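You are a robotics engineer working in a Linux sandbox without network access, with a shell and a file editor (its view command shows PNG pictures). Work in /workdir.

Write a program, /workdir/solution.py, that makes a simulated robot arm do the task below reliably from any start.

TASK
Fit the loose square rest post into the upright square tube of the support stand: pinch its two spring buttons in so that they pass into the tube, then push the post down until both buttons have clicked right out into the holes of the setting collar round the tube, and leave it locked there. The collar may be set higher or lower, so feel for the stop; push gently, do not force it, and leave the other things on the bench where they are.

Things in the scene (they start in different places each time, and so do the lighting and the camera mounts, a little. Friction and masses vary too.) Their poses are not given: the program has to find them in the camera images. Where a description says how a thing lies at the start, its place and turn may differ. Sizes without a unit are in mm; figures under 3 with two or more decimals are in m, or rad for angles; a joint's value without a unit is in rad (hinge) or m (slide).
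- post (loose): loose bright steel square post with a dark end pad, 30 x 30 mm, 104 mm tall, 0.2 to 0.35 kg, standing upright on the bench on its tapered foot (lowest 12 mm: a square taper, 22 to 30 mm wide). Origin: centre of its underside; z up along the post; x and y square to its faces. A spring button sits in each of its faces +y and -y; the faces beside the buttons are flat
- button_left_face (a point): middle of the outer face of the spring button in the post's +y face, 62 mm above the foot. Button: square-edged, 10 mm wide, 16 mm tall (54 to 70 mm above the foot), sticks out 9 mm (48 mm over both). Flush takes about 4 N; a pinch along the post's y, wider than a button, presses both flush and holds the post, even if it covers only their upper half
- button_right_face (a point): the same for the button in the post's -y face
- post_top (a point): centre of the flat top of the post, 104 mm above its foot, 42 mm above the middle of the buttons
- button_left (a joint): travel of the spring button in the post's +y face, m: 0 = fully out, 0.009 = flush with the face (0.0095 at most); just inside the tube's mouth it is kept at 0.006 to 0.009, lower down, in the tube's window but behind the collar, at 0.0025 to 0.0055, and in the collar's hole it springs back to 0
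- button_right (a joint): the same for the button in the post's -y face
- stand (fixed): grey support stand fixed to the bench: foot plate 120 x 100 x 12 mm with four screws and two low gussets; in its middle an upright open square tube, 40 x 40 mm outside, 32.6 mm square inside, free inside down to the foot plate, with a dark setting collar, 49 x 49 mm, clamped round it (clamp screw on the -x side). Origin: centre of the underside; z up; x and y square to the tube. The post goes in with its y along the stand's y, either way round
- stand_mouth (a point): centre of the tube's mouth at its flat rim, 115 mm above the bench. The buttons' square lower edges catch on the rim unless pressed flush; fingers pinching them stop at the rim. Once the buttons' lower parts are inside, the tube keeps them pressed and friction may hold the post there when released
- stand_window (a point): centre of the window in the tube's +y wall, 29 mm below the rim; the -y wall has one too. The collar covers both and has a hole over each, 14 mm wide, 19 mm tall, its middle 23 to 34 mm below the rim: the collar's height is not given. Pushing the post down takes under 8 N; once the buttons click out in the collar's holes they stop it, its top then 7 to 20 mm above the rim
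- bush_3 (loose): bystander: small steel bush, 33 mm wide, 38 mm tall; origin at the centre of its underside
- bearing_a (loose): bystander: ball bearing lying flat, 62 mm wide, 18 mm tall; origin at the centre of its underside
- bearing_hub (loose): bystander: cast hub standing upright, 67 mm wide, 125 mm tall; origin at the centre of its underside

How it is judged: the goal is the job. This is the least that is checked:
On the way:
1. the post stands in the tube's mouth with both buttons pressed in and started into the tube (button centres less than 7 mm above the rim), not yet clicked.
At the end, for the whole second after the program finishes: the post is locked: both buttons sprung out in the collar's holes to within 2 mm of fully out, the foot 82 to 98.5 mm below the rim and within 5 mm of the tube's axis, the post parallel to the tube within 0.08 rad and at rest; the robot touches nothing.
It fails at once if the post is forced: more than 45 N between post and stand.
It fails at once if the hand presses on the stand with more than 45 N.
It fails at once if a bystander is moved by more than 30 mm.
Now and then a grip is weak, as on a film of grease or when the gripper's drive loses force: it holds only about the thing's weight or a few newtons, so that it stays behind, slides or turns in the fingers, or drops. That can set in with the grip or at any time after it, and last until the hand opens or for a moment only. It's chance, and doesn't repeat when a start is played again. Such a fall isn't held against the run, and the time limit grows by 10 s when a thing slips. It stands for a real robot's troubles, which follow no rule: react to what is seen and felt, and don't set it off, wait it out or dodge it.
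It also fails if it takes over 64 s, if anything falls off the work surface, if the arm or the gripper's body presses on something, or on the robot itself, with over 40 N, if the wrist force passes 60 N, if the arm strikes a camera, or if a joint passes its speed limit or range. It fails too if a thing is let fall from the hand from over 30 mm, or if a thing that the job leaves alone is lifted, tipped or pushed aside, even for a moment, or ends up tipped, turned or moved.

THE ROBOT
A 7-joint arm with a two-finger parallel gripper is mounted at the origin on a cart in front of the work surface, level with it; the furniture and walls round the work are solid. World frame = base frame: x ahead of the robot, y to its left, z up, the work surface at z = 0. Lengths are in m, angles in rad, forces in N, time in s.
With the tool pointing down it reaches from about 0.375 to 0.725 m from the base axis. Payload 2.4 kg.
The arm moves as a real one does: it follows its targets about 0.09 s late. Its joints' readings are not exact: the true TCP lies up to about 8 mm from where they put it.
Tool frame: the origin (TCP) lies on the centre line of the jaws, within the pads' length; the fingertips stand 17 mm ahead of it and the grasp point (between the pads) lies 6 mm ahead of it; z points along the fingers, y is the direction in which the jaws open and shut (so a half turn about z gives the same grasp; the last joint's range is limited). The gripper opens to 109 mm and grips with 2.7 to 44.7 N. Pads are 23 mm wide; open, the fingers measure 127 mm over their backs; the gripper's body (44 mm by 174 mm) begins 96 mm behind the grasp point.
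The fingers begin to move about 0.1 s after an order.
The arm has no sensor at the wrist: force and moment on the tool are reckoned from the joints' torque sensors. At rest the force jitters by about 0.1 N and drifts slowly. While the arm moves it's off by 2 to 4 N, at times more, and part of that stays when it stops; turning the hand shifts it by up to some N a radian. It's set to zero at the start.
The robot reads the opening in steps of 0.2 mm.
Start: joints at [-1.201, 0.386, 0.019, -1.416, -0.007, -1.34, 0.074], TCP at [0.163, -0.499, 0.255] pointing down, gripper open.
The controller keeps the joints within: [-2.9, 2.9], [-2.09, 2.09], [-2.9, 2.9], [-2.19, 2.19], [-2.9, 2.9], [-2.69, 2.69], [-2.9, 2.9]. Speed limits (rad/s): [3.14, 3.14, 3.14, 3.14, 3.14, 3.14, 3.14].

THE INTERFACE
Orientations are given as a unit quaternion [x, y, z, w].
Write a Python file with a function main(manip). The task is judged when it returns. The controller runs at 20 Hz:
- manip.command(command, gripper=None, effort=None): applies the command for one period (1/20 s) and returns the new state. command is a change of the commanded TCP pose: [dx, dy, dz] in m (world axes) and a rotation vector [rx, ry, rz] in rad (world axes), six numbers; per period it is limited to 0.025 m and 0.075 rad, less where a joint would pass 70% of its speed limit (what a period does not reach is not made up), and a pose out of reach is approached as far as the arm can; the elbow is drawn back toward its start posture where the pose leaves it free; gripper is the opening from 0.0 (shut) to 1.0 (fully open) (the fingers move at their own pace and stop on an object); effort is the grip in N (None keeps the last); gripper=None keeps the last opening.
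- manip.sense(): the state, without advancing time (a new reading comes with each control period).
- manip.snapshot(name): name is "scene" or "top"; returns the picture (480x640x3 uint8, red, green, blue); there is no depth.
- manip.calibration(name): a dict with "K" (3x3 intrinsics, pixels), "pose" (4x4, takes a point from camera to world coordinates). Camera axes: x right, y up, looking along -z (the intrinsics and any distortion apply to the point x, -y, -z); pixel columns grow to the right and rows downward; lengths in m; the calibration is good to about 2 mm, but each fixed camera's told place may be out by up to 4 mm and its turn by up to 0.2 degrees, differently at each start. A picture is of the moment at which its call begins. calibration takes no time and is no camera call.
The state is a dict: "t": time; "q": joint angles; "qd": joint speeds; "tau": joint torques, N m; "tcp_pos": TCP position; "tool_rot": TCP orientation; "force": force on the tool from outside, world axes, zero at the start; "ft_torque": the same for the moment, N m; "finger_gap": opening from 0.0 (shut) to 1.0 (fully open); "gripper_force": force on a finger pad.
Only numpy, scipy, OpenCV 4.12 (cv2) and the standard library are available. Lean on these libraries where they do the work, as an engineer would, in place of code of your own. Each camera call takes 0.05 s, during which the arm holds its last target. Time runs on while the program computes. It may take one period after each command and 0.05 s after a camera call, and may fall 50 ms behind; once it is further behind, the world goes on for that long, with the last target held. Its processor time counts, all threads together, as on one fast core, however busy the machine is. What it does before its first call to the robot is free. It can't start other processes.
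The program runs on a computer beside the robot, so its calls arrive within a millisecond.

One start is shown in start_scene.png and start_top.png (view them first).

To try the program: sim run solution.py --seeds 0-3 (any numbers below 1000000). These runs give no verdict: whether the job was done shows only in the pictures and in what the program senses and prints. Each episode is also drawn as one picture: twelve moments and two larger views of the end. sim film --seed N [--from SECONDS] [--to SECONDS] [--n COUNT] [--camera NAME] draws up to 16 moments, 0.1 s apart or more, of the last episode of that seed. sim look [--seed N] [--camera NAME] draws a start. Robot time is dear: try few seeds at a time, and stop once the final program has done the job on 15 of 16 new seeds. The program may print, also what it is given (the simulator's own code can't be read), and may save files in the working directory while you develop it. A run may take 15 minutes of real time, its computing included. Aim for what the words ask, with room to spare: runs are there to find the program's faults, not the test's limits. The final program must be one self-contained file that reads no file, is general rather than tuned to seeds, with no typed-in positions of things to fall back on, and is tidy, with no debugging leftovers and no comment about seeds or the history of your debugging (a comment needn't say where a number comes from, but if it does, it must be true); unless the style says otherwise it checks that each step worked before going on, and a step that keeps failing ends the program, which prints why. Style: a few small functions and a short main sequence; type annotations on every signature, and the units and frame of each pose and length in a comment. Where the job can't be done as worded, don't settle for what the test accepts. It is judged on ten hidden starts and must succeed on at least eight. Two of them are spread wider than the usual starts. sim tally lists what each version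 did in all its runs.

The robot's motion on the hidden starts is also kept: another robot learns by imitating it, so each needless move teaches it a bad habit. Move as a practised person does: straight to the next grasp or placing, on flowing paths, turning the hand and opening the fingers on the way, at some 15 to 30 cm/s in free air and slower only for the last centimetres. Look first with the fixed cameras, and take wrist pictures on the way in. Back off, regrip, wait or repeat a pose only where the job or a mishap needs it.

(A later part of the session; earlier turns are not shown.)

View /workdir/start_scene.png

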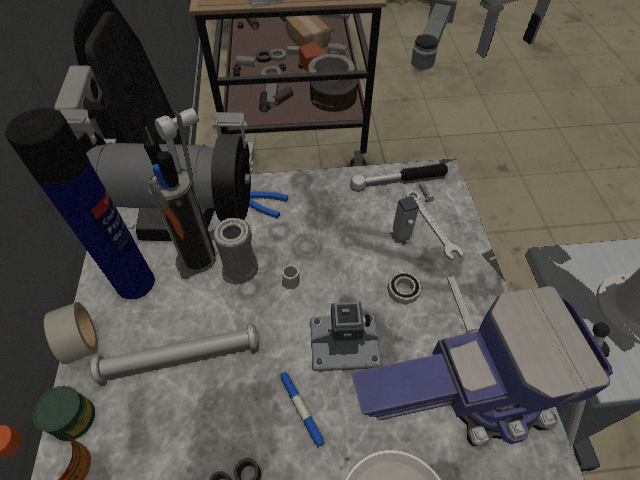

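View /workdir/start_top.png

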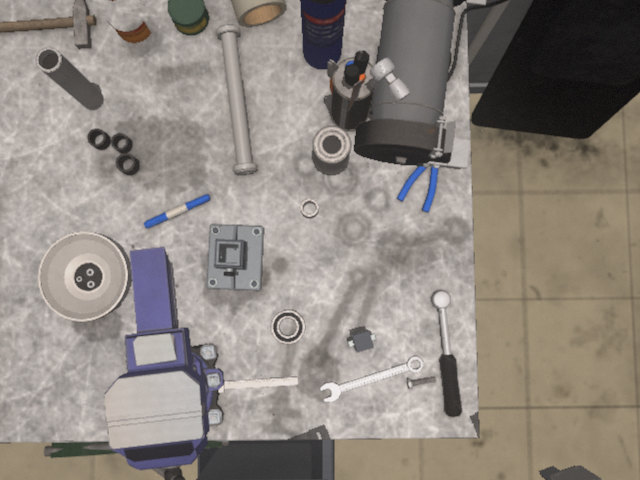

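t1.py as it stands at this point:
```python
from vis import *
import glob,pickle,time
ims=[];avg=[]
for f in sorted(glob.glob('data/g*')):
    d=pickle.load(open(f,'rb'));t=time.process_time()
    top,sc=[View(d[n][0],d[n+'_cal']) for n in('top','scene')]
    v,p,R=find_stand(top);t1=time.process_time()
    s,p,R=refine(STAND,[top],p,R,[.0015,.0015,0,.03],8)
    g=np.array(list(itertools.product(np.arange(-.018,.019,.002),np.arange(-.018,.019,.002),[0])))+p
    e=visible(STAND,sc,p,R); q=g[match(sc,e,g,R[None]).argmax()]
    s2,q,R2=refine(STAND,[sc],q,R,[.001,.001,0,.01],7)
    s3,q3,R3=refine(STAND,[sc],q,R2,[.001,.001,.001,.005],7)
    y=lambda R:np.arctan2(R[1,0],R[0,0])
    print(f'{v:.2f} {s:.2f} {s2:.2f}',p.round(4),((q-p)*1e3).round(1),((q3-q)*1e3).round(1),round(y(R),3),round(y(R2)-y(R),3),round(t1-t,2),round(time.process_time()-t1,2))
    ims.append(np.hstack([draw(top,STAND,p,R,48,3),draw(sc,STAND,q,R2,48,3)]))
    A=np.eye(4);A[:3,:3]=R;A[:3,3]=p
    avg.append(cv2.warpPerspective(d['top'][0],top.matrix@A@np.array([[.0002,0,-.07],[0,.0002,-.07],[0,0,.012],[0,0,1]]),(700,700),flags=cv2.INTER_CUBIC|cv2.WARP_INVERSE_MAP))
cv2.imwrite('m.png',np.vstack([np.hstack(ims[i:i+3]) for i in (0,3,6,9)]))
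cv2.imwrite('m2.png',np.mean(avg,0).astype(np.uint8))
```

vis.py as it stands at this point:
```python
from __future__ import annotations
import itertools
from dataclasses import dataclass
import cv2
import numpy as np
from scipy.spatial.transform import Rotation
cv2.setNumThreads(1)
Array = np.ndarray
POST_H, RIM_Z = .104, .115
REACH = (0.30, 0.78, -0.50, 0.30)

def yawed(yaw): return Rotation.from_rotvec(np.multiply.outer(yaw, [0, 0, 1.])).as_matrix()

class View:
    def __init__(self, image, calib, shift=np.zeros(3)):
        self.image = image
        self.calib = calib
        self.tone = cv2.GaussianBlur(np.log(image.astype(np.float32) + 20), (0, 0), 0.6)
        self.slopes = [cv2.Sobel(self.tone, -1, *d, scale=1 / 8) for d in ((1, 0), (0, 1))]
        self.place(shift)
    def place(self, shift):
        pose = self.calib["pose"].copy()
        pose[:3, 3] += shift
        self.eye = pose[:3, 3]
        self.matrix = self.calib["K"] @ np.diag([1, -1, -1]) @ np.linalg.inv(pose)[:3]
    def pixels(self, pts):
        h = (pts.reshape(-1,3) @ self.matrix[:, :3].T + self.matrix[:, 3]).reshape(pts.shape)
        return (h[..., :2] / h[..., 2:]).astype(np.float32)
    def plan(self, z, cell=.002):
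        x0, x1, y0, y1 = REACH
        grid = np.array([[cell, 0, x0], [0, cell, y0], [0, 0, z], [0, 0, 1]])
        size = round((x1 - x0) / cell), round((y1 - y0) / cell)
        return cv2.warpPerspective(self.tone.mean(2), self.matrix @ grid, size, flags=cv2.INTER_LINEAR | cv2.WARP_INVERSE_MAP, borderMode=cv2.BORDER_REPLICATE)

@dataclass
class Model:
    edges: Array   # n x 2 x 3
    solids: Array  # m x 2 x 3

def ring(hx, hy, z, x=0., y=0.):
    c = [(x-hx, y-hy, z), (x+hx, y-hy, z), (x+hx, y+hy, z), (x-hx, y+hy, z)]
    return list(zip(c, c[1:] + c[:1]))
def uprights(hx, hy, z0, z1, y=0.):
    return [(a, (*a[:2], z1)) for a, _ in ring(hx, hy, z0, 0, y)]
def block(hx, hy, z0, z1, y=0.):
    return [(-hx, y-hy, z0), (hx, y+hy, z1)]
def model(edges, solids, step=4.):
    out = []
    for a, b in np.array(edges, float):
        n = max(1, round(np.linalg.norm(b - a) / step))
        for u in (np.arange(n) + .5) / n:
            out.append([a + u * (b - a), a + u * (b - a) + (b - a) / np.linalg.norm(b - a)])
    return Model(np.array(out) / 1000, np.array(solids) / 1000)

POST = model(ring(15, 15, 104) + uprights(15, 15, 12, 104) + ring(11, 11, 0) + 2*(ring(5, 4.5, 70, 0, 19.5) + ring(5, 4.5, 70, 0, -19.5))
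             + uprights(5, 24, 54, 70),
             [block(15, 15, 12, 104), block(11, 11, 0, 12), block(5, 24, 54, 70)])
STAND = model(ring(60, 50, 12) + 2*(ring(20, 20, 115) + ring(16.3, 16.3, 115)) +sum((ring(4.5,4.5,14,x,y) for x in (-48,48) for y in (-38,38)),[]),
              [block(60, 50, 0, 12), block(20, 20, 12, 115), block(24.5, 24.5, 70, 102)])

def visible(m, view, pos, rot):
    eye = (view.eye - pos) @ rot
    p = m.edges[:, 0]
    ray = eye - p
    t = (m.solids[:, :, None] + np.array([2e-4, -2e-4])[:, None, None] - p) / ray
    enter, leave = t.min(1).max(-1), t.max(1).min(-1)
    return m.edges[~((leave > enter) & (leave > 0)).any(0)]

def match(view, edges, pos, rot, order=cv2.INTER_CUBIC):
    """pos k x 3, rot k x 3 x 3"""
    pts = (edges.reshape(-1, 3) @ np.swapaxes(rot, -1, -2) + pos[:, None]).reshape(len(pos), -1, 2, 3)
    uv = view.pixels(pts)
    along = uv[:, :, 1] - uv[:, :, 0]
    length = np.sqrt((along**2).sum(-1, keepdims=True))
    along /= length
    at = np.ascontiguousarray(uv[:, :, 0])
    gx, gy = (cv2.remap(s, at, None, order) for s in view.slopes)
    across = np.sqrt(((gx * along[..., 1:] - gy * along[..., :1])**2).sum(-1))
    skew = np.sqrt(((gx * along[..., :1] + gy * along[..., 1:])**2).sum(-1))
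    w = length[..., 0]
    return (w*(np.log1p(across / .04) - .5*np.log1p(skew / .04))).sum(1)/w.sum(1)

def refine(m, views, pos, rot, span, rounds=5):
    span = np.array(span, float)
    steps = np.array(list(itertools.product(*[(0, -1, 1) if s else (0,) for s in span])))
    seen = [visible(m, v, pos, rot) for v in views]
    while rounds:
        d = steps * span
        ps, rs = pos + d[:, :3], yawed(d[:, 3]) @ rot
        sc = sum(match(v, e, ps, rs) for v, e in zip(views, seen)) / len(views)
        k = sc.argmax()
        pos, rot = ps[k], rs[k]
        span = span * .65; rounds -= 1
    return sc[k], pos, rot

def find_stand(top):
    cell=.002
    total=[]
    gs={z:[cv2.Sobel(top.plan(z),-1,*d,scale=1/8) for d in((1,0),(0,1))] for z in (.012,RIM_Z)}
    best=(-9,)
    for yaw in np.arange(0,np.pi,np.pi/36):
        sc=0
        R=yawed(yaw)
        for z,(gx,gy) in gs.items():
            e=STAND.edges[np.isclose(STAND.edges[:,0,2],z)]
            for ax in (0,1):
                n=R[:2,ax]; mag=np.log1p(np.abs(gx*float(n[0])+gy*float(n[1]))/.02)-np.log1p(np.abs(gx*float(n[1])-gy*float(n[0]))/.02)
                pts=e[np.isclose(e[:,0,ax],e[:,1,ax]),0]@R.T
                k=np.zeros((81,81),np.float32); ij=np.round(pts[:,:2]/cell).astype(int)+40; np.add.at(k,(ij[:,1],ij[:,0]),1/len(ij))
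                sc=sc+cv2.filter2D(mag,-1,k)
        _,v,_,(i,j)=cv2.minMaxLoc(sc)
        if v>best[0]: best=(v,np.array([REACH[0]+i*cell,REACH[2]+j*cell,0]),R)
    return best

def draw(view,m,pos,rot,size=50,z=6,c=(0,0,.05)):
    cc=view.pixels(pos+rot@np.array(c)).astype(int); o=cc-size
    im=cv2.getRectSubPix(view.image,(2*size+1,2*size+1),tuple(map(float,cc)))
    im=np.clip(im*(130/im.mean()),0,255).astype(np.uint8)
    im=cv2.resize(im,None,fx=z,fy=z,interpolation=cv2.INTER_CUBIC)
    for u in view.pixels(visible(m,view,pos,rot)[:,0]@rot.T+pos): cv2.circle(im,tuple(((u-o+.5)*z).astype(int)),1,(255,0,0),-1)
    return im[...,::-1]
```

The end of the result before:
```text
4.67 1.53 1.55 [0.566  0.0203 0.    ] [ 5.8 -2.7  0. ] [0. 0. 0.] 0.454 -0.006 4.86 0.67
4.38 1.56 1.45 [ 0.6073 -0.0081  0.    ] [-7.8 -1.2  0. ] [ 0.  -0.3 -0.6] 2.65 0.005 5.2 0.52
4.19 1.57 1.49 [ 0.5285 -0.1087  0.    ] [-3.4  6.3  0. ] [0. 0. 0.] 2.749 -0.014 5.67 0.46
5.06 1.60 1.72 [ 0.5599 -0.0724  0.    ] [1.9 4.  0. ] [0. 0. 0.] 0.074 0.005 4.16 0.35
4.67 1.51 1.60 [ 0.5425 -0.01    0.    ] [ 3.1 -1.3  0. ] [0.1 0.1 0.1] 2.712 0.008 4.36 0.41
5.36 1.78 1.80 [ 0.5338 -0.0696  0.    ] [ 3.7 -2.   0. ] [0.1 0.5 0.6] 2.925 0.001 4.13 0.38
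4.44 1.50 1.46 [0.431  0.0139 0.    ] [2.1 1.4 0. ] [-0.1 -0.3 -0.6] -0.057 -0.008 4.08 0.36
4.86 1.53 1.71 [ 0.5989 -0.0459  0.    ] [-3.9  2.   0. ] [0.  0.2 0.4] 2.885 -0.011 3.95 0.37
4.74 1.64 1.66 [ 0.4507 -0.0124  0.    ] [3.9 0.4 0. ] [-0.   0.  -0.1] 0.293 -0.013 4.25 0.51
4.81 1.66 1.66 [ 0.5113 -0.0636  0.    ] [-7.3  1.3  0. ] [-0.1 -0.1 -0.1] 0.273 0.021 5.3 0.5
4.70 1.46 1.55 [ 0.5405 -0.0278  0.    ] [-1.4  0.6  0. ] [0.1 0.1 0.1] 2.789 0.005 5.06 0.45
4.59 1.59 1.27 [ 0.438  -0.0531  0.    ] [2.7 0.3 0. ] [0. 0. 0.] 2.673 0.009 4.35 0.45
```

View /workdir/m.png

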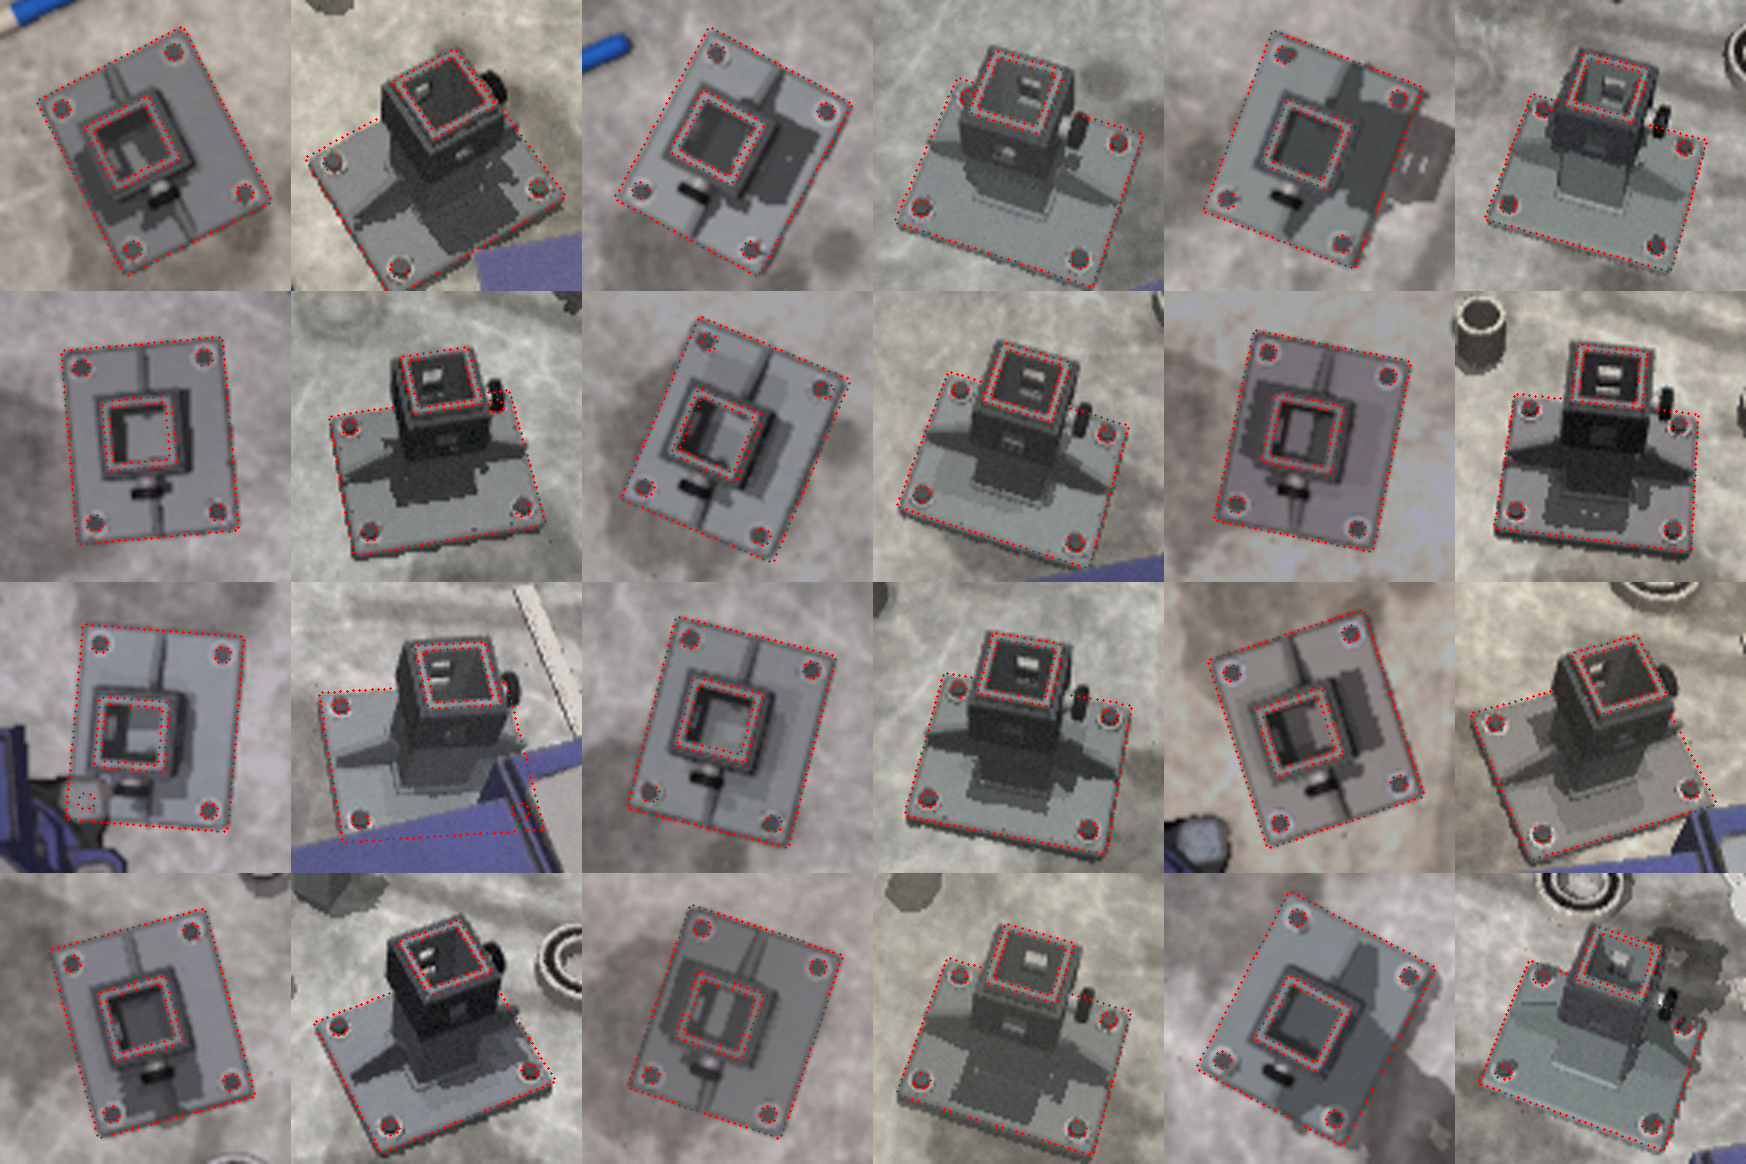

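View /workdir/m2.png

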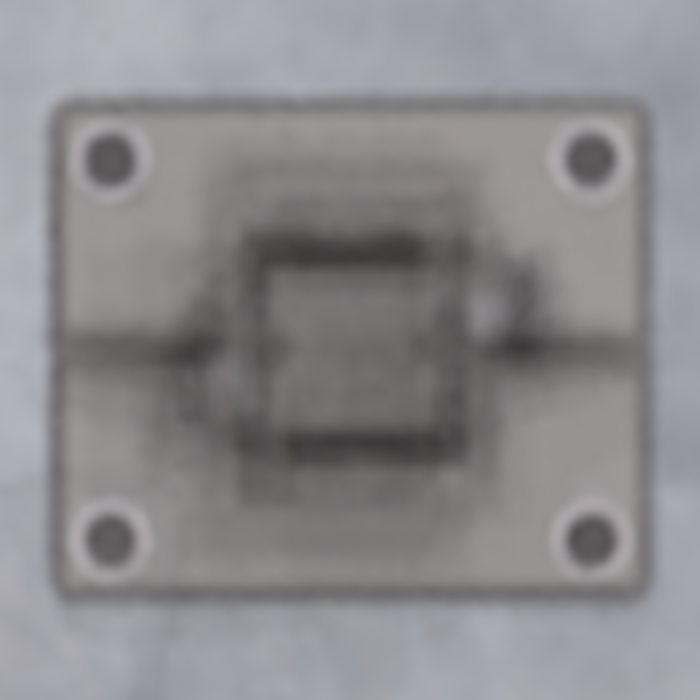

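```bash
cd /workdir; python3 - <<'E'
s=open('vis.py').read()
a=s.index('def match');b=s.index('def draw')
s=s[:a]+'''def match(view, edges, pos, rot):
    """pos k x 3, rot k x 3 x 3"""
    ends = view.pixels(edges @ rot[0].T + pos[0])
    along = ends[:, 1] - ends[:, 0]
    length = np.linalg.norm(along, axis=1)
    tx, ty = np.repeat((along / length[:, None]).T[..., None], 3, -1)
    at = view.pixels(edges[:, 0] @ np.swapaxes(rot, 1, 2) + pos[:, None])
    gx, gy = (cv2.remap(s, at, None, cv2.INTER_CUBIC) for s in view.slopes)
    across, skew = (np.log1p(np.sqrt(g * g @ np.ones(3, np.float32)) / .04) for g in (gx * ty - gy * tx, gx * tx + gy * ty))
    return (across - .5 * skew) @ length / length.sum()

def refine(m, views, pos, rot, span, rounds=5):
    span = np.array(span, float)
    steps = np.array(list(itertools.product(*[(0, -1, 1) if s else (0,) for s in span])))
    seen = [visible(m, v, pos, rot) for v in views]
    for i in range(rounds):
        d = steps * span * .65**i
        ps, rs = pos + d[:, :3], yawed(d[:, 3]) @ rot
        sc = sum(match(v, e, ps, rs) for v, e in zip(views, seen)) / len(views)
        k = sc.argmax()
        pos, rot = ps[k], rs[k]
    return sc[k], pos, rot

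CELL=.0025
def sweep(views, rects, turn, n, count):
    """rects: (hx, hy, z)"""
    plans = [(cv2.Sobel(p, -1, 1, 0, scale=1/8), cv2.Sobel(p, -1, 0, 1, scale=1/8), hx, hy) for v in views for hx, hy, z in rects for p in [v.plan(z, CELL)]]
    scores = []
    yaws = np.arange(n) * turn / n
    for yaw in yaws:
        c, s = float(np.cos(yaw)), float(np.sin(yaw))
        total = np.zeros_like(plans[0][0])
        for gx, gy, hx, hy in plans:
            e = cv2.sqrt(np.abs(gx * c + gy * s)) - cv2.sqrt(np.abs(gy * c - gx * s))
            e = cv2.copyMakeBorder(e, 40, 40, 40, 40, cv2.BORDER_CONSTANT)
            for side, u in itertools.product((-1, 1), (-.7, -.25, .25, .7)):
                for add, x, y in ((np.add, side * hx, u * hy), (np.subtract, u * hx, side * hy)):
                    i, j = round((s * x + c * y) / CELL) + 40, round((c * x - s * y) / CELL) + 40
                    add(total, e[i:i + total.shape[0], j:j + total.shape[1]], out=total)
        scores.append(total)
    scores = np.array(scores)
    best = scores.max(0)
    out = []
    for _ in range(count):
        _, v, _, (j, i) = cv2.minMaxLoc(best)
        out.append((v, np.array([REACH[0] + j * CELL, REACH[2] + i * CELL, 0]), yawed(yaws[scores[:, i, j].argmax()])))
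        cv2.circle(best, (j, i), 3, -99, -1)
    return out

def slide(m, view, pos, rot, reach, step):
    r = np.arange(-reach, reach + 1e-6, step)
    g = pos + np.array(list(itertools.product(r, r, [0])))
    return g[match(view, visible(m, view, pos, rot)[::2], g, rot[None]).argmax()]

'''+s[b:]
s=s.replace("cv2.warpPerspective(self.tone.mean(2),","cv2.warpPerspective(cv2.cvtColor(self.tone,cv2.COLOR_RGB2GRAY),")
open('vis.py','w').write(s)
E
cat > t1.py <<'E'
from vis import *
import glob,pickle,time
ims=[];avg=[]
y=lambda R:np.arctan2(R[1,0],R[0,0])
for f in sorted(glob.glob('data/g*')):
    d=pickle.load(open(f,'rb'));T=[time.process_time()]
    top,sc=[View(d[n][0],d[n+'_cal']) for n in('top','scene')];T.append(time.process_time())
    c=sweep([top],[(.06,.05,.012),(.0163,.0163,.115)],np.pi,24,4);T.append(time.process_time())
    r=[refine(STAND,[top],p,R,[.0015,.0015,0,.04],3) for v,p,R in c]
    print('stand',[round(x[0],1) for x in c],[round(float(x[0]),2) for x in r])
    s,p,R=max(r,key=lambda x:x[0]);s,p,R=refine(STAND,[top],p,R,[.0005,.0005,0,.01],4)
    q=slide(STAND,sc,p,R,.016,.002);s2,q,R2=refine(STAND,[sc],q,R,[.001,.001,0,0],5);T.append(time.process_time())
    sc.place(p-q)
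    c=sweep([top,sc],[(.015,.015,.104)],np.pi/2,9,10);T.append(time.process_time())
    r=[refine(POST,[top,sc],p,R@yawed(k),[.0012,.0012,0,.08],3) for v,p,R in c for k in (0,np.pi/2)]
    print('post',[round(x[0],1) for x in c],[round(float(x[0]),2) for x in r])
    s,p,R=max(r,key=lambda x:x[0]);T.append(time.process_time())
    a=refine(POST,[top],p,R,[.001,.001,0,.03],6);b=refine(POST,[sc],p,R,[.001,.001,0,.03],6)
    print(p.round(3),((a[1]-b[1])*1e3).round(1),y(a[2]).round(3),(y(a[2])-y(b[2])).round(3),a[0],b[0],np.diff(T).round(2))
    ims.append(np.hstack([draw(top,POST,*a[1:],29,5),draw(sc,POST,*b[1:],29,5)]))
cv2.imwrite('m.png',np.vstack([np.hstack(ims[i:i+3]) for i in (0,3,6,9)]))
E
OMP_NUM_THREADS=1 python3 t1.py
```

View /workdir/m.png

```text
stand [7.0, 5.2, 4.4, 4.2] [1.51, 0.8, 0.79, 0.65]
post [6.6, 6.4, 6.3, 6.1, 6.0, 5.9, 5.3, 5.1, 5.0, 4.9] [0.99, 0.87, 0.94, 0.95, 1.11, 1.37, 0.86, 0.88, 0.88, 0.96, 0.98, 0.85, 0.84, 0.88, 0.9, 0.87, 0.65, 0.73, 0.99, 0.8]
[ 0.516 -0.258  0.   ] [-0.3 -2.1  0. ] 2.946 -0.018 1.3190188 1.5483714 [0.05 0.07 0.06 0.03 0.13]
stand [7.4, 4.6, 4.5, 4.5] [1.55, 0.83, 1.43, 0.81]
post [6.4, 6.4, 5.9, 5.7, 5.3, 5.2, 5.2, 5.1, 4.9, 4.6] [1.24, 0.99, 0.92, 0.94, 0.8, 0.9, 0.81, 0.75, 0.83, 0.75, 0.79, 0.71, 0.78, 0.72, 0.68, 0.81, 0.89, 0.8, 0.87, 0.74]
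[ 0.485 -0.265  0.   ] [-0.6 -2.7  0. ] 0.238 -0.059 1.4093827 1.345843 [0.04 0.05 0.05 0.03 0.15]
stand [6.5, 4.8, 4.7, 4.6] [1.56, 0.73, 0.82, 0.89]
post [6.7, 6.7, 6.7, 5.8, 5.6, 5.6, 5.3, 5.3, 5.0, 5.0] [1.06, 0.94, 1.03, 0.9, 1.0, 1.04, 1.0, 0.93, 0.97, 0.85, 0.91, 0.84, 0.74, 0.76, 0.85, 0.78, 1.03, 0.96, 0.69, 0.75]
[ 0.73  -0.311  0.   ] [-2.4  3.6  0. ] -0.083 -0.083 1.2969164 1.0810468 [0.02 0.06 0.05 0.02 0.15]
stand [7.2, 5.5, 5.5, 4.9] [1.59, 0.76, 1.03, 1.26]
post [10.1, 6.5, 6.4, 5.9, 5.8, 5.8, 5.7, 5.6, 5.6, 5.6] [1.12, 1.16, 1.15, 1.47, 0.97, 0.88, 0.89, 0.77, 0.78, 0.7, 0.95, 0.85, 0.87, 0.94, 0.84, 0.8, 0.79, 0.88, 0.86, 0.96]
[ 0.433 -0.21   0.   ] [0.8 0.1 0. ] 2.47 -0.01 1.4110138 1.5618103 [0.02 0.05 0.05 0.03 0.14]
stand [7.0, 5.2, 5.1, 4.7] [1.5, 0.88, 0.85, 0.74]
post [8.3, 7.5, 6.0, 5.5, 5.3, 5.2, 5.0, 5.0, 4.9, 4.8] [1.15, 1.5, 0.97, 0.98, 0.81, 0.84, 0.71, 0.8, 0.71, 0.57, 0.77, 0.68, 0.79, 0.77, 0.91, 0.96, 0.66, 0.69, 0.72, 0.78]
[ 0.493 -0.167  0.   ] [1.1 2.4 0. ] 2.744 -0.05 1.4346813 1.7716042 [0.03 0.08 0.07 0.04 0.2 ]
stand [8.0, 5.6, 4.9, 4.8] [1.77, 1.28, 1.4, 0.76]
post [10.2, 8.3, 8.1, 7.2, 6.9, 6.7, 6.3, 5.8, 5.7, 5.6] [1.2, 1.12, 1.16, 1.1, 1.38, 1.66, 0.96, 0.86, 1.04, 0.9, 0.95, 0.85, 0.88, 0.82, 0.97, 1.1, 0.93, 0.9, 0.77, 0.86]
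[ 0.458 -0.28   0.   ] [-2.   0.7  0. ] 2.624 -0.042 1.6735717 1.7868545 [0.04 0.08 0.07 0.04 0.2 ]
stand [6.7, 5.2, 4.4, 4.3] [1.49, 0.93, 0.8, 1.21]
post [6.4, 6.1, 6.0, 5.5, 5.3, 5.2, 5.0, 4.9, 4.8, 4.7] [0.9, 0.89, 0.85, 0.73, 1.24, 1.0, 0.78, 0.8, 0.89, 0.8, 0.95, 0.81, 0.67, 0.7, 0.8, 0.79, 0.9, 0.89, 0.79, 0.81]
[ 0.508 -0.227  0.   ] [0.3 1.9 0. ] 0.611 0.036 1.195703 1.2951001 [0.02 0.08 0.07 0.04 0.22]
stand [7.9, 5.5, 4.9, 4.9] [1.53, 0.86, 0.75, 0.84]
post [8.6, 6.6, 6.5, 6.1, 5.8, 5.6, 5.2, 5.2, 5.0, 5.0] [0.92, 1.0, 0.87, 0.93, 1.1, 0.92, 0.91, 0.8, 0.92, 0.86, 0.95, 0.82, 1.36, 1.09, 0.68, 0.56, 0.69, 0.78, 0.95, 0.8]
[ 0.518 -0.218  0.   ] [-0.5 -1.1  0. ] 0.631 0.029 1.3127232 1.4877105 [0.02 0.1  0.08 0.05 0.18]
stand [8.2, 4.9, 4.8, 4.7] [1.62, 0.79, 0.84, 1.11]
post [8.3, 6.3, 5.8, 5.6, 5.5, 5.4, 5.2, 5.2, 5.1, 5.0] [1.17, 1.53, 0.91, 0.87, 0.71, 0.73, 0.83, 0.81, 0.89, 0.85, 0.75, 0.73, 0.76, 0.8, 0.95, 1.04, 0.72, 0.73, 0.75, 0.79]
[ 0.499 -0.304  0.   ] [-0.9 -1.4  0. ] 2.986 0.016 1.5001988 1.5940447 [0.03 0.11 0.08 0.05 0.23]
stand [7.3, 5.2, 5.1, 4.6] [1.64, 0.85, 0.88, 0.75]
post [8.0, 7.6, 6.9, 6.6, 5.9, 5.8, 5.4, 5.4, 5.1, 5.1] [0.99, 1.08, 1.11, 0.98, 1.45, 1.24, 0.9, 0.88, 0.99, 0.91, 0.83, 0.82, 0.78, 0.81, 0.91, 0.89, 0.67, 0.78, 1.02, 0.82]
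[ 0.564 -0.204  0.   ] [-0.2 -0.7  0. ] 0.89 0.05 1.4571193 1.4636813 [0.02 0.09 0.08 0.04 0.15]
stand [5.0, 4.2, 4.2, 4.1] [1.45, 0.78, 0.75, 0.58]
post [7.4, 7.1, 5.8, 5.6, 5.4, 5.2, 5.2, 5.2, 5.1, 4.9] [0.72, 0.74, 1.15, 1.05, 0.74, 0.76, 0.79, 0.73, 0.79, 0.69, 0.81, 0.75, 0.66, 0.7, 0.85, 0.81, 0.87, 0.78, 0.83, 0.77]
[ 0.447 -0.295  0.   ] [0.  0.1 0. ] 0.292 0.055 1.048771 1.2587527 [0.02 0.08 0.07 0.03 0.2 ]
stand [6.7, 4.9, 4.7, 4.6] [1.58, 0.72, 0.77, 0.85]
post [6.5, 6.1, 5.8, 5.8, 5.8, 5.8, 5.6, 5.4, 5.3, 5.2] [1.01, 1.33, 1.12, 0.91, 0.92, 0.9, 0.91, 0.89, 0.93, 0.87, 0.91, 0.82, 0.88, 0.77, 0.92, 0.83, 0.66, 0.71, 0.66, 0.6]
[ 0.537 -0.286  0.   ] [-0.8 -0.7  0. ] 2.308 -0.021 1.3562225 1.3286543 [0.02 0.08 0.05 0.03 0.14]
```

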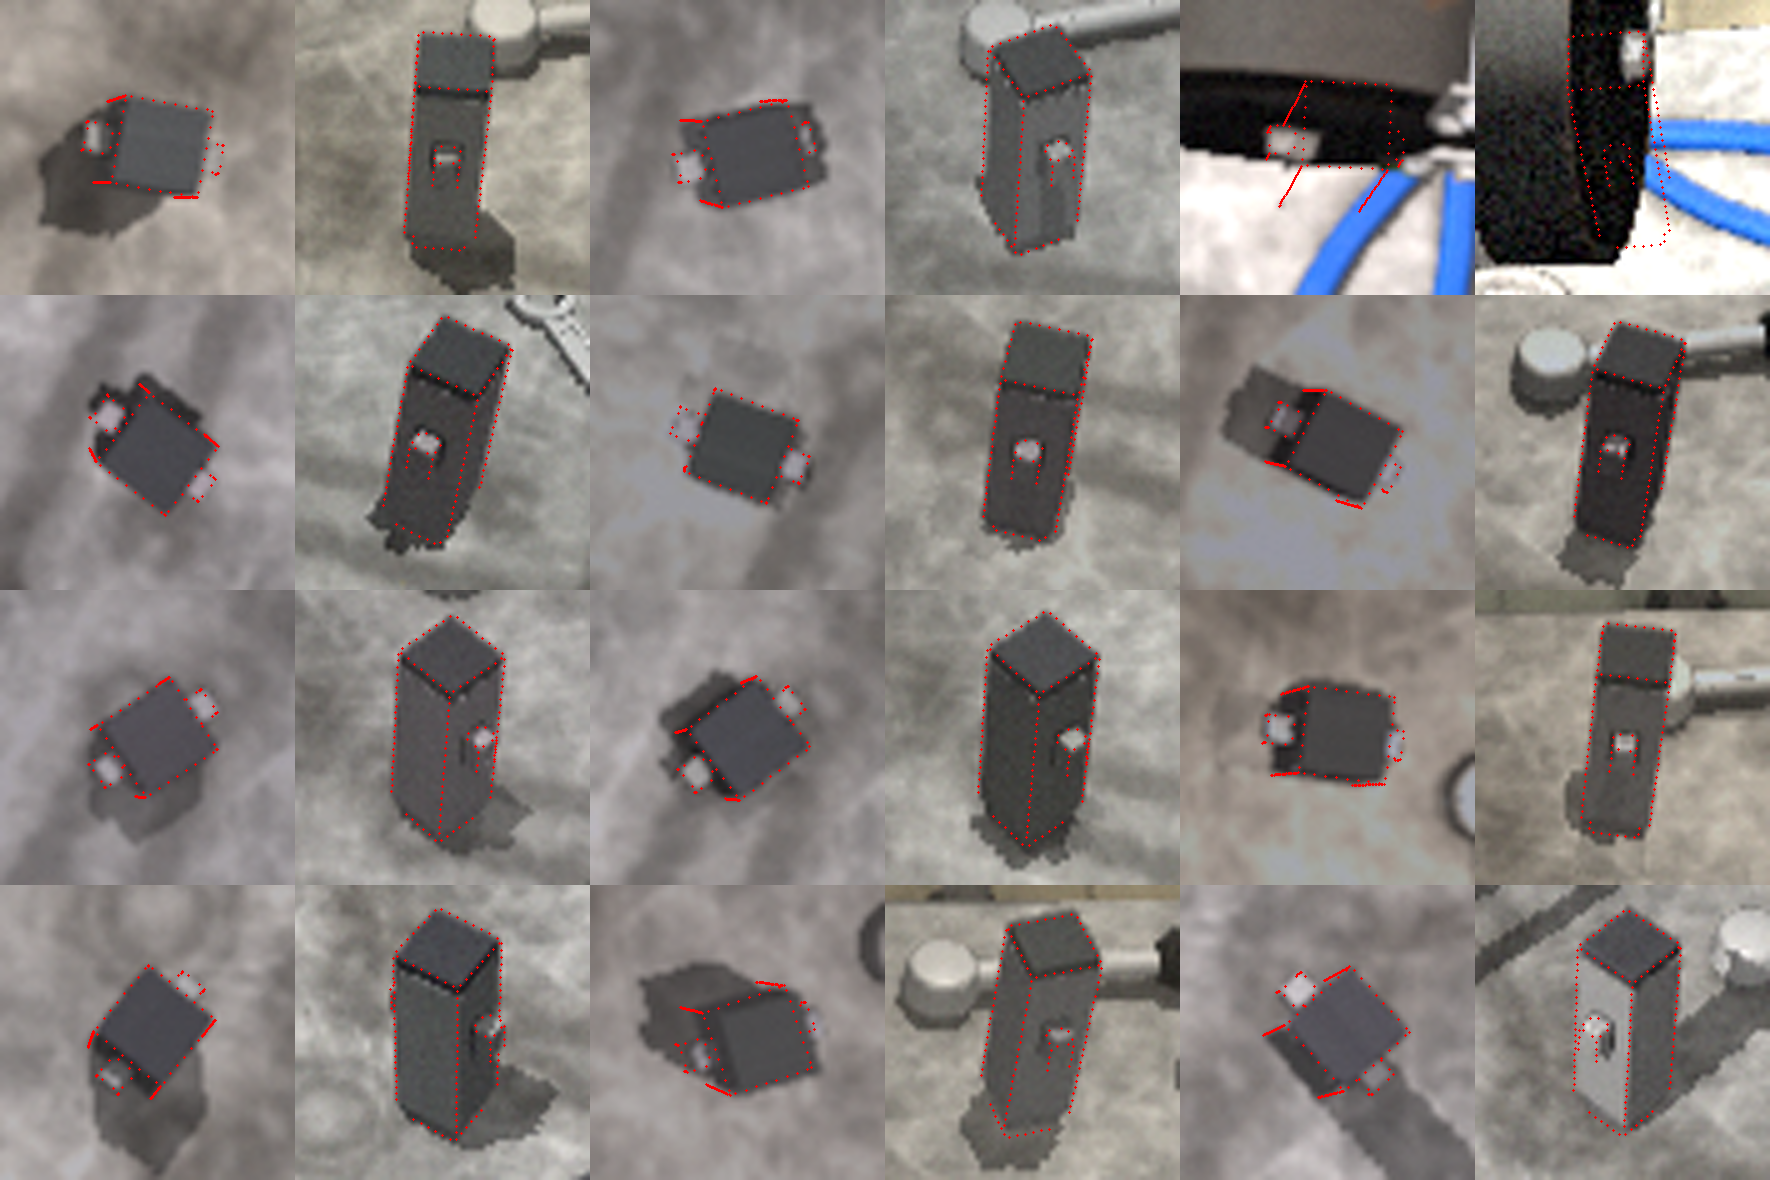

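```bash
cd /workdir; cat > t2.py <<'E'
from vis import *
import glob,pickle,time
for f in sorted(glob.glob('data/g*')):
    d=pickle.load(open(f,'rb'))
    top,sc=[View(d[n][0],d[n+'_cal']) for n in('top','scene')]
    v,p,R=sweep([top],[(.06,.05,.012),(.0163,.0163,.115)],np.pi,24,1)[0]
    s,p,R=refine(STAND,[top],p,R,[.0015,.0015,0,.04],7)
    q=slide(STAND,sc,p,R,.016,.002);s2,q,R2=refine(STAND,[sc],q,R,[.001,.001,0,0],5)
    sc.place(p-q)
    c=sweep([top,sc],[(.015,.015,.104)],np.pi/2,9,40)
    r=[refine(POST,[top,sc],p,R@yawed(k),[.0012,.0012,0,.08],3) for v,p,R in c for k in (0,np.pi/2)]
    s,p,R=max(r,key=lambda x:x[0])
    i,j=int(round((p[1]-REACH[2])/CELL)),int(round((p[0]-REACH[0])/CELL))
    out=[];ok=1
    for v in(top,sc):
        pl=v.plan(.104,CELL); m=cv2.blur(pl,(7,7)); sd=np.sqrt(np.abs(cv2.blur(pl*pl,(7,7))-m*m))
        out+=[m[i,j]-np.median(pl),sd[i,j]]; ok=ok&(m<np.median(pl)-.2)&(sd<.07)
    print(round(s,2),p.round(3),np.round(out,3),ok.sum())
E
export OMP_NUM_THREADS=1; python3 t2.py
cat > t3.py <<'E'
from vis import *
import pickle
from scipy.optimize import least_squares
cal,log,shots=pickle.load(open('data/explore.pkl','rb'))
top,sc=[View(shots[0][n],cal[n]) for n in('top','scene')]
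R=yawed(.22);p=np.array([.485,-.265,0])
a=refine(POST,[top],p,R,[.001,.001,0,.03],6);q=slide(POST,sc,p,R,.016,.002);b=refine(POST,[sc],q,R,[.001,.001,0,.03],6)
sh=a[1]-b[1];print(sh)
F=lambda g:model(ring(22,87,-175)+uprights(22,87,-175,-100),[block(22,87,-175,-90)])
rows=[]
for s in shots[1:]:
    st=s['s'];Rm=Rotation.from_quat(st['tool_rot']).as_matrix()
    vs=[View(s['top'],cal['top']),View(s['scene'],cal['scene'],sh)]
    A=np.eye(4);A[:3,:3]=Rm;A[:3,3]=st['tcp_pos']+[0,0,0]
    row=[]
    def face(v,M,w,h,gain=1.8):
        im=cv2.warpPerspective(v.image,v.matrix@A@np.array(M),(w,h),flags=cv2.INTER_CUBIC|cv2.WARP_INVERSE_MAP)
        return np.clip(im*gain,0,255).astype(np.uint8)
    e=(vs[1].eye-A[:3,3])@Rm;c=1/3000
    row=[face(vs[1],[[0,0,np.sign(e[0])*.022],[c,0,-.11],[0,c,-.2],[0,0,1]],660,690),face(vs[1],[[c,0,-.04],[0,0,np.sign(e[1])*.087],[0,c,-.2],[0,0,1]],240,690)]
    rows.append(np.hstack(row))
cv2.imwrite('m.png',np.vstack([np.hstack([rows[2],rows[3]]),np.hstack([rows[0],rows[4]])])[...,::-1])
E
python3 t3.py
```

View /workdir/m.png

```text
1.37 [ 0.516 -0.258  0.   ] [-0.453  0.01  -0.408  0.011] 930
1.24 [ 0.485 -0.265  0.   ] [-0.493  0.006 -0.412  0.009] 1200
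1.09 [ 0.4   -0.192  0.   ] [-0.058  0.087  0.093  0.111] 824
1.47 [ 0.433 -0.21   0.   ] [-0.523  0.006 -0.499  0.01 ] 1230
1.49 [ 0.493 -0.167  0.   ] [-0.513  0.013 -0.404  0.01 ] 2444
1.66 [ 0.458 -0.281  0.   ] [-0.568  0.007 -0.487  0.014] 2282
1.23 [ 0.508 -0.227  0.   ] [-0.423  0.009 -0.448  0.011] 2367
1.35 [ 0.518 -0.217  0.   ] [-0.488  0.01  -0.447  0.013] 1750
1.52 [ 0.499 -0.303  0.   ] [-0.554  0.008 -0.449  0.006] 2388
1.45 [ 0.564 -0.204  0.   ] [-0.539  0.008 -0.513  0.015] 1494
1.15 [ 0.447 -0.295  0.   ] [-0.424  0.007 -0.389  0.009] 1509
1.33 [ 0.537 -0.286  0.   ] [-0.513  0.014 -0.467  0.017] 997
[ 0.00703185 -0.00374612  0.        ]
```

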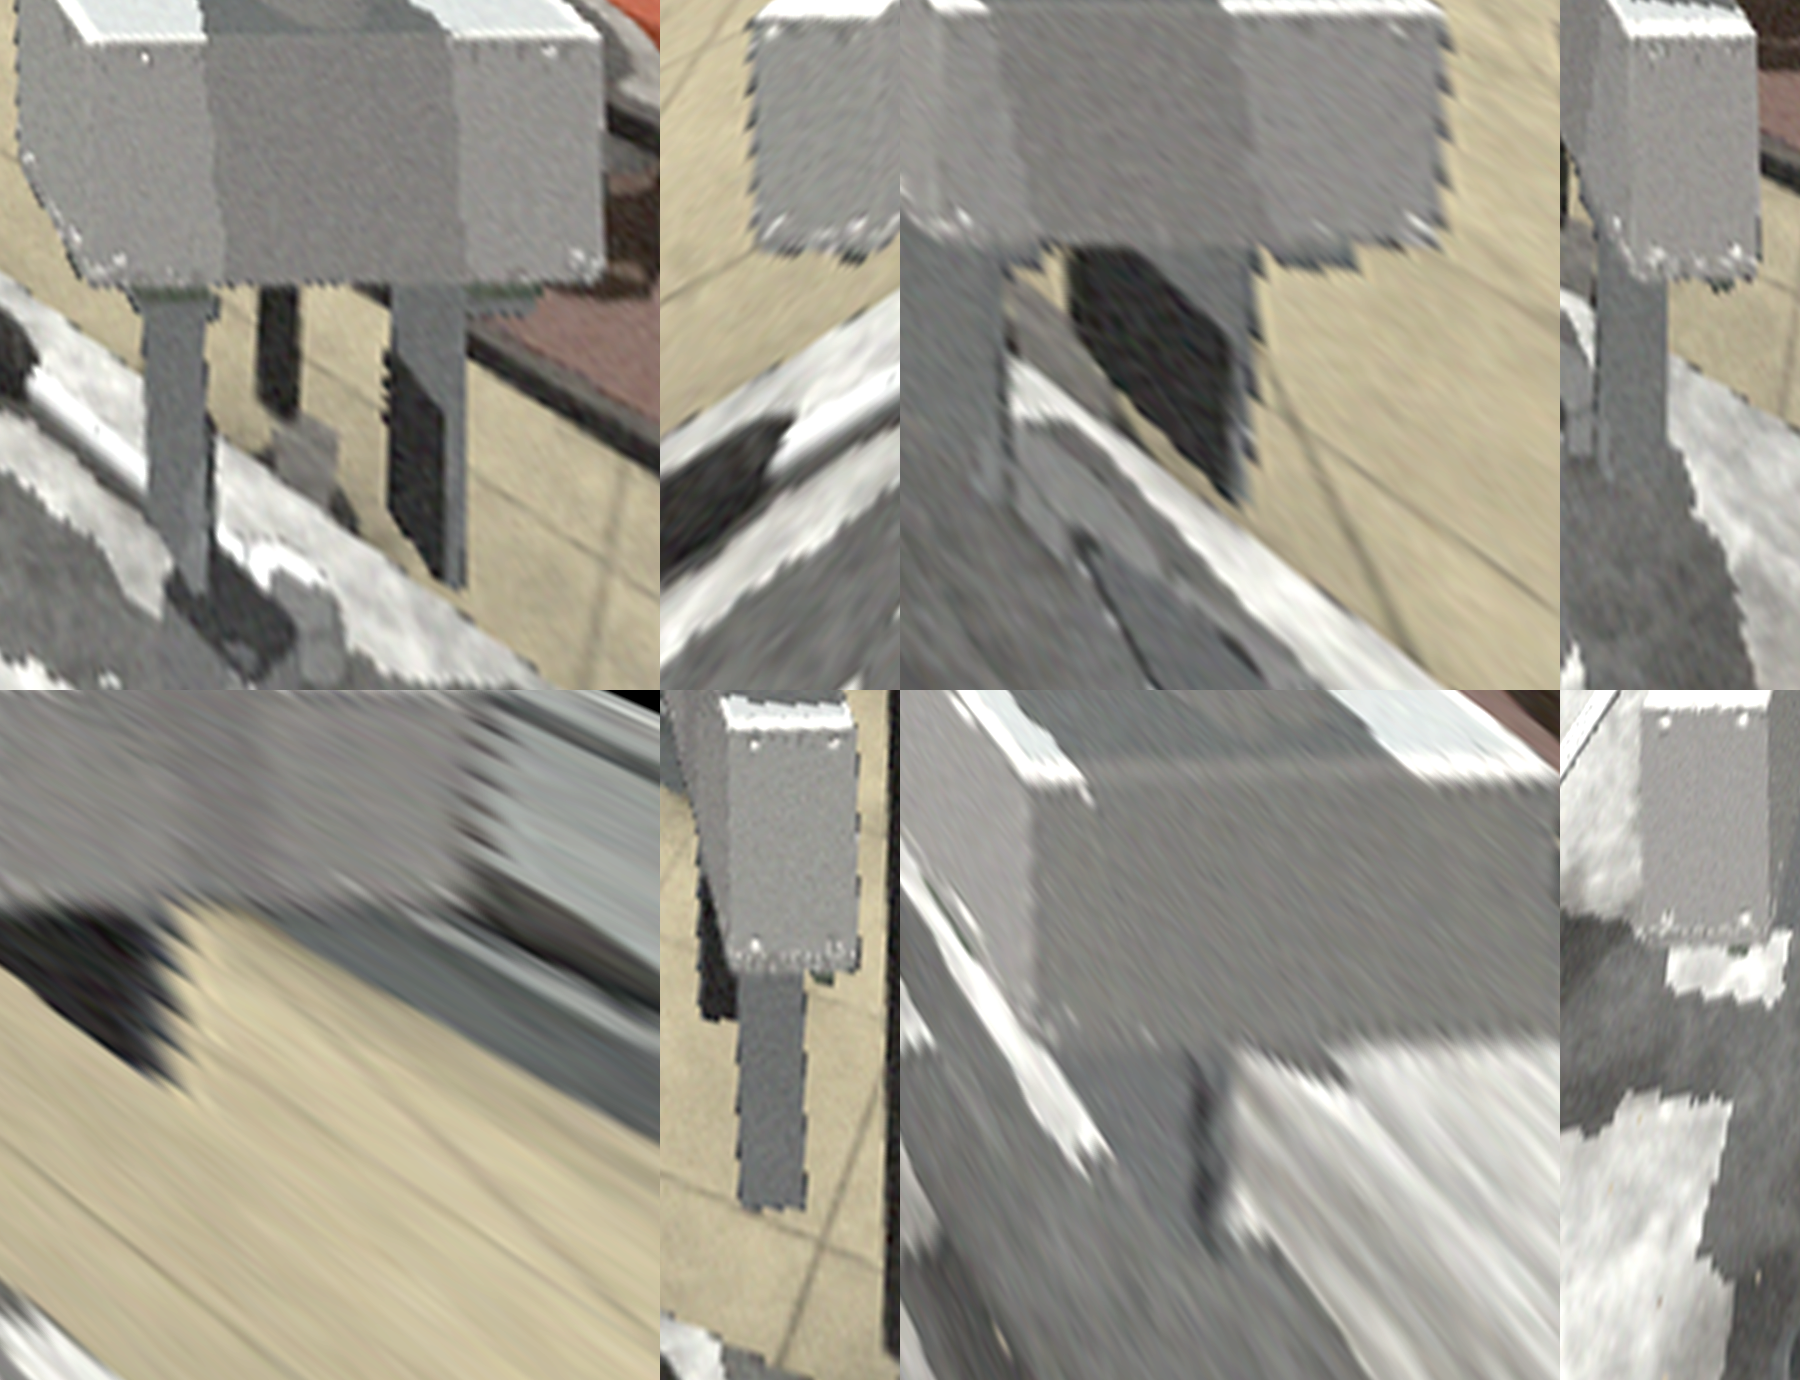

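```bash
cd /workdir; export OMP_NUM_THREADS=1; cat > t3.py <<'E'
from vis import *
import pickle,time
cal,log,shots=pickle.load(open('data/explore.pkl','rb'))
sh=np.array([ 0.00703185,-0.00374612,0])
def hand(gap,T=-173,hx=22,hy=87,B=-90):
    y=gap*500+4.5
    e=ring(hx,hy,T)+ring(hx,hy,B)+uprights(hx,hy,T,B)
    so=[block(hx,hy,T,B),block(32,32,-400,T)]
    for s in(-y,y):
        e+=ring(11.5,4.5,17,0,s)*2+uprights(11.5,4.5,-70,17,s); so.append(block(11.5,4.5,B,17,s))
    return model(e,so,5)
def fit(s,**k):
    st,vs=s;Rm=Rotation.from_quat(st['tool_rot']).as_matrix();m=hand(st['finger_gap']*.109,**k)
    p=slide(m,vs[0],st['tcp_pos'],Rm,.014,.002)
    g=p+np.outer(np.arange(-.014,.015,.001),(vs[0].eye-p)/np.linalg.norm(vs[0].eye-p))
    p=g[match(vs[1],visible(m,vs[1],p,Rm),g,Rm[None]).argmax()]
    sc,p,R=refine(m,vs,p,Rm,[.0012,.0012,.0012,0],5)
    return sc,p,R,m
S=[(s['s'],[View(s['top'],cal['top']),View(s['scene'],cal['scene'],sh)]) for s in shots[1:]]
ims=[]
for s in S:
    t=time.process_time();sc,p,R,m=fit(s);print(sc,((p-s[0]['tcp_pos'])*1e3).round(1),time.process_time()-t)
    ims.append(np.vstack([draw(v,m,p,R,80,3,(0,0,-.09)) for v in s[1]]))
cv2.imwrite('m.png',np.hstack(ims[:4]))
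for k,vals in dict(T=range(-179,-166),hx=np.arange(19,24,.5),hy=np.arange(84,89,.5),B=range(-96,-85)).items():
    print(k,[(float(v),round(float(np.mean([fit(s,**{k:v})[0] for s in S])),3)) for v in vals])
E
python3 t3.py
```

View /workdir/m.png

```text
1.174336 [ 3.7 -2.9 12.6] 0.01651229799999998
1.025668 [ 3.5 -2.9 10. ] 0.017678629000000057
1.1789606 [ 3.8 -2.5 15.1] 0.02229749400000003
0.97403324 [ 3.8 -1.3 15.6] 0.019814736999999916
1.1240754 [ 4.  -1.4 11.2] 0.018605384999999974
T [(-179.0, 1.083), (-178.0, 1.092), (-177.0, 1.095), (-176.0, 1.098), (-175.0, 1.101), (-174.0, 1.092), (-173.0, 1.095), (-172.0, 1.099), (-171.0, 1.098), (-170.0, 1.094), (-169.0, 1.083), (-168.0, 1.046), (-167.0, 1.034)]
hx [(19.0, 0.918), (19.5, 0.946), (20.0, 0.966), (20.5, 1.009), (21.0, 1.054), (21.5, 1.017), (22.0, 1.095), (22.5, 1.084), (23.0, 1.06), (23.5, 0.957)]
hy [(84.0, 1.01), (84.5, 1.002), (85.0, 1.124), (85.5, 1.121), (86.0, 1.093), (86.5, 1.024), (87.0, 1.095), (87.5, 1.086), (88.0, 1.005), (88.5, 0.984)]
B [(-96.0, 1.033), (-95.0, 1.111), (-94.0, 1.113), (-93.0, 1.112), (-92.0, 1.109), (-91.0, 1.103), (-90.0, 1.095), (-89.0, 1.087), (-88.0, 1.082), (-87.0, 1.08), (-86.0, 1.077)]
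```

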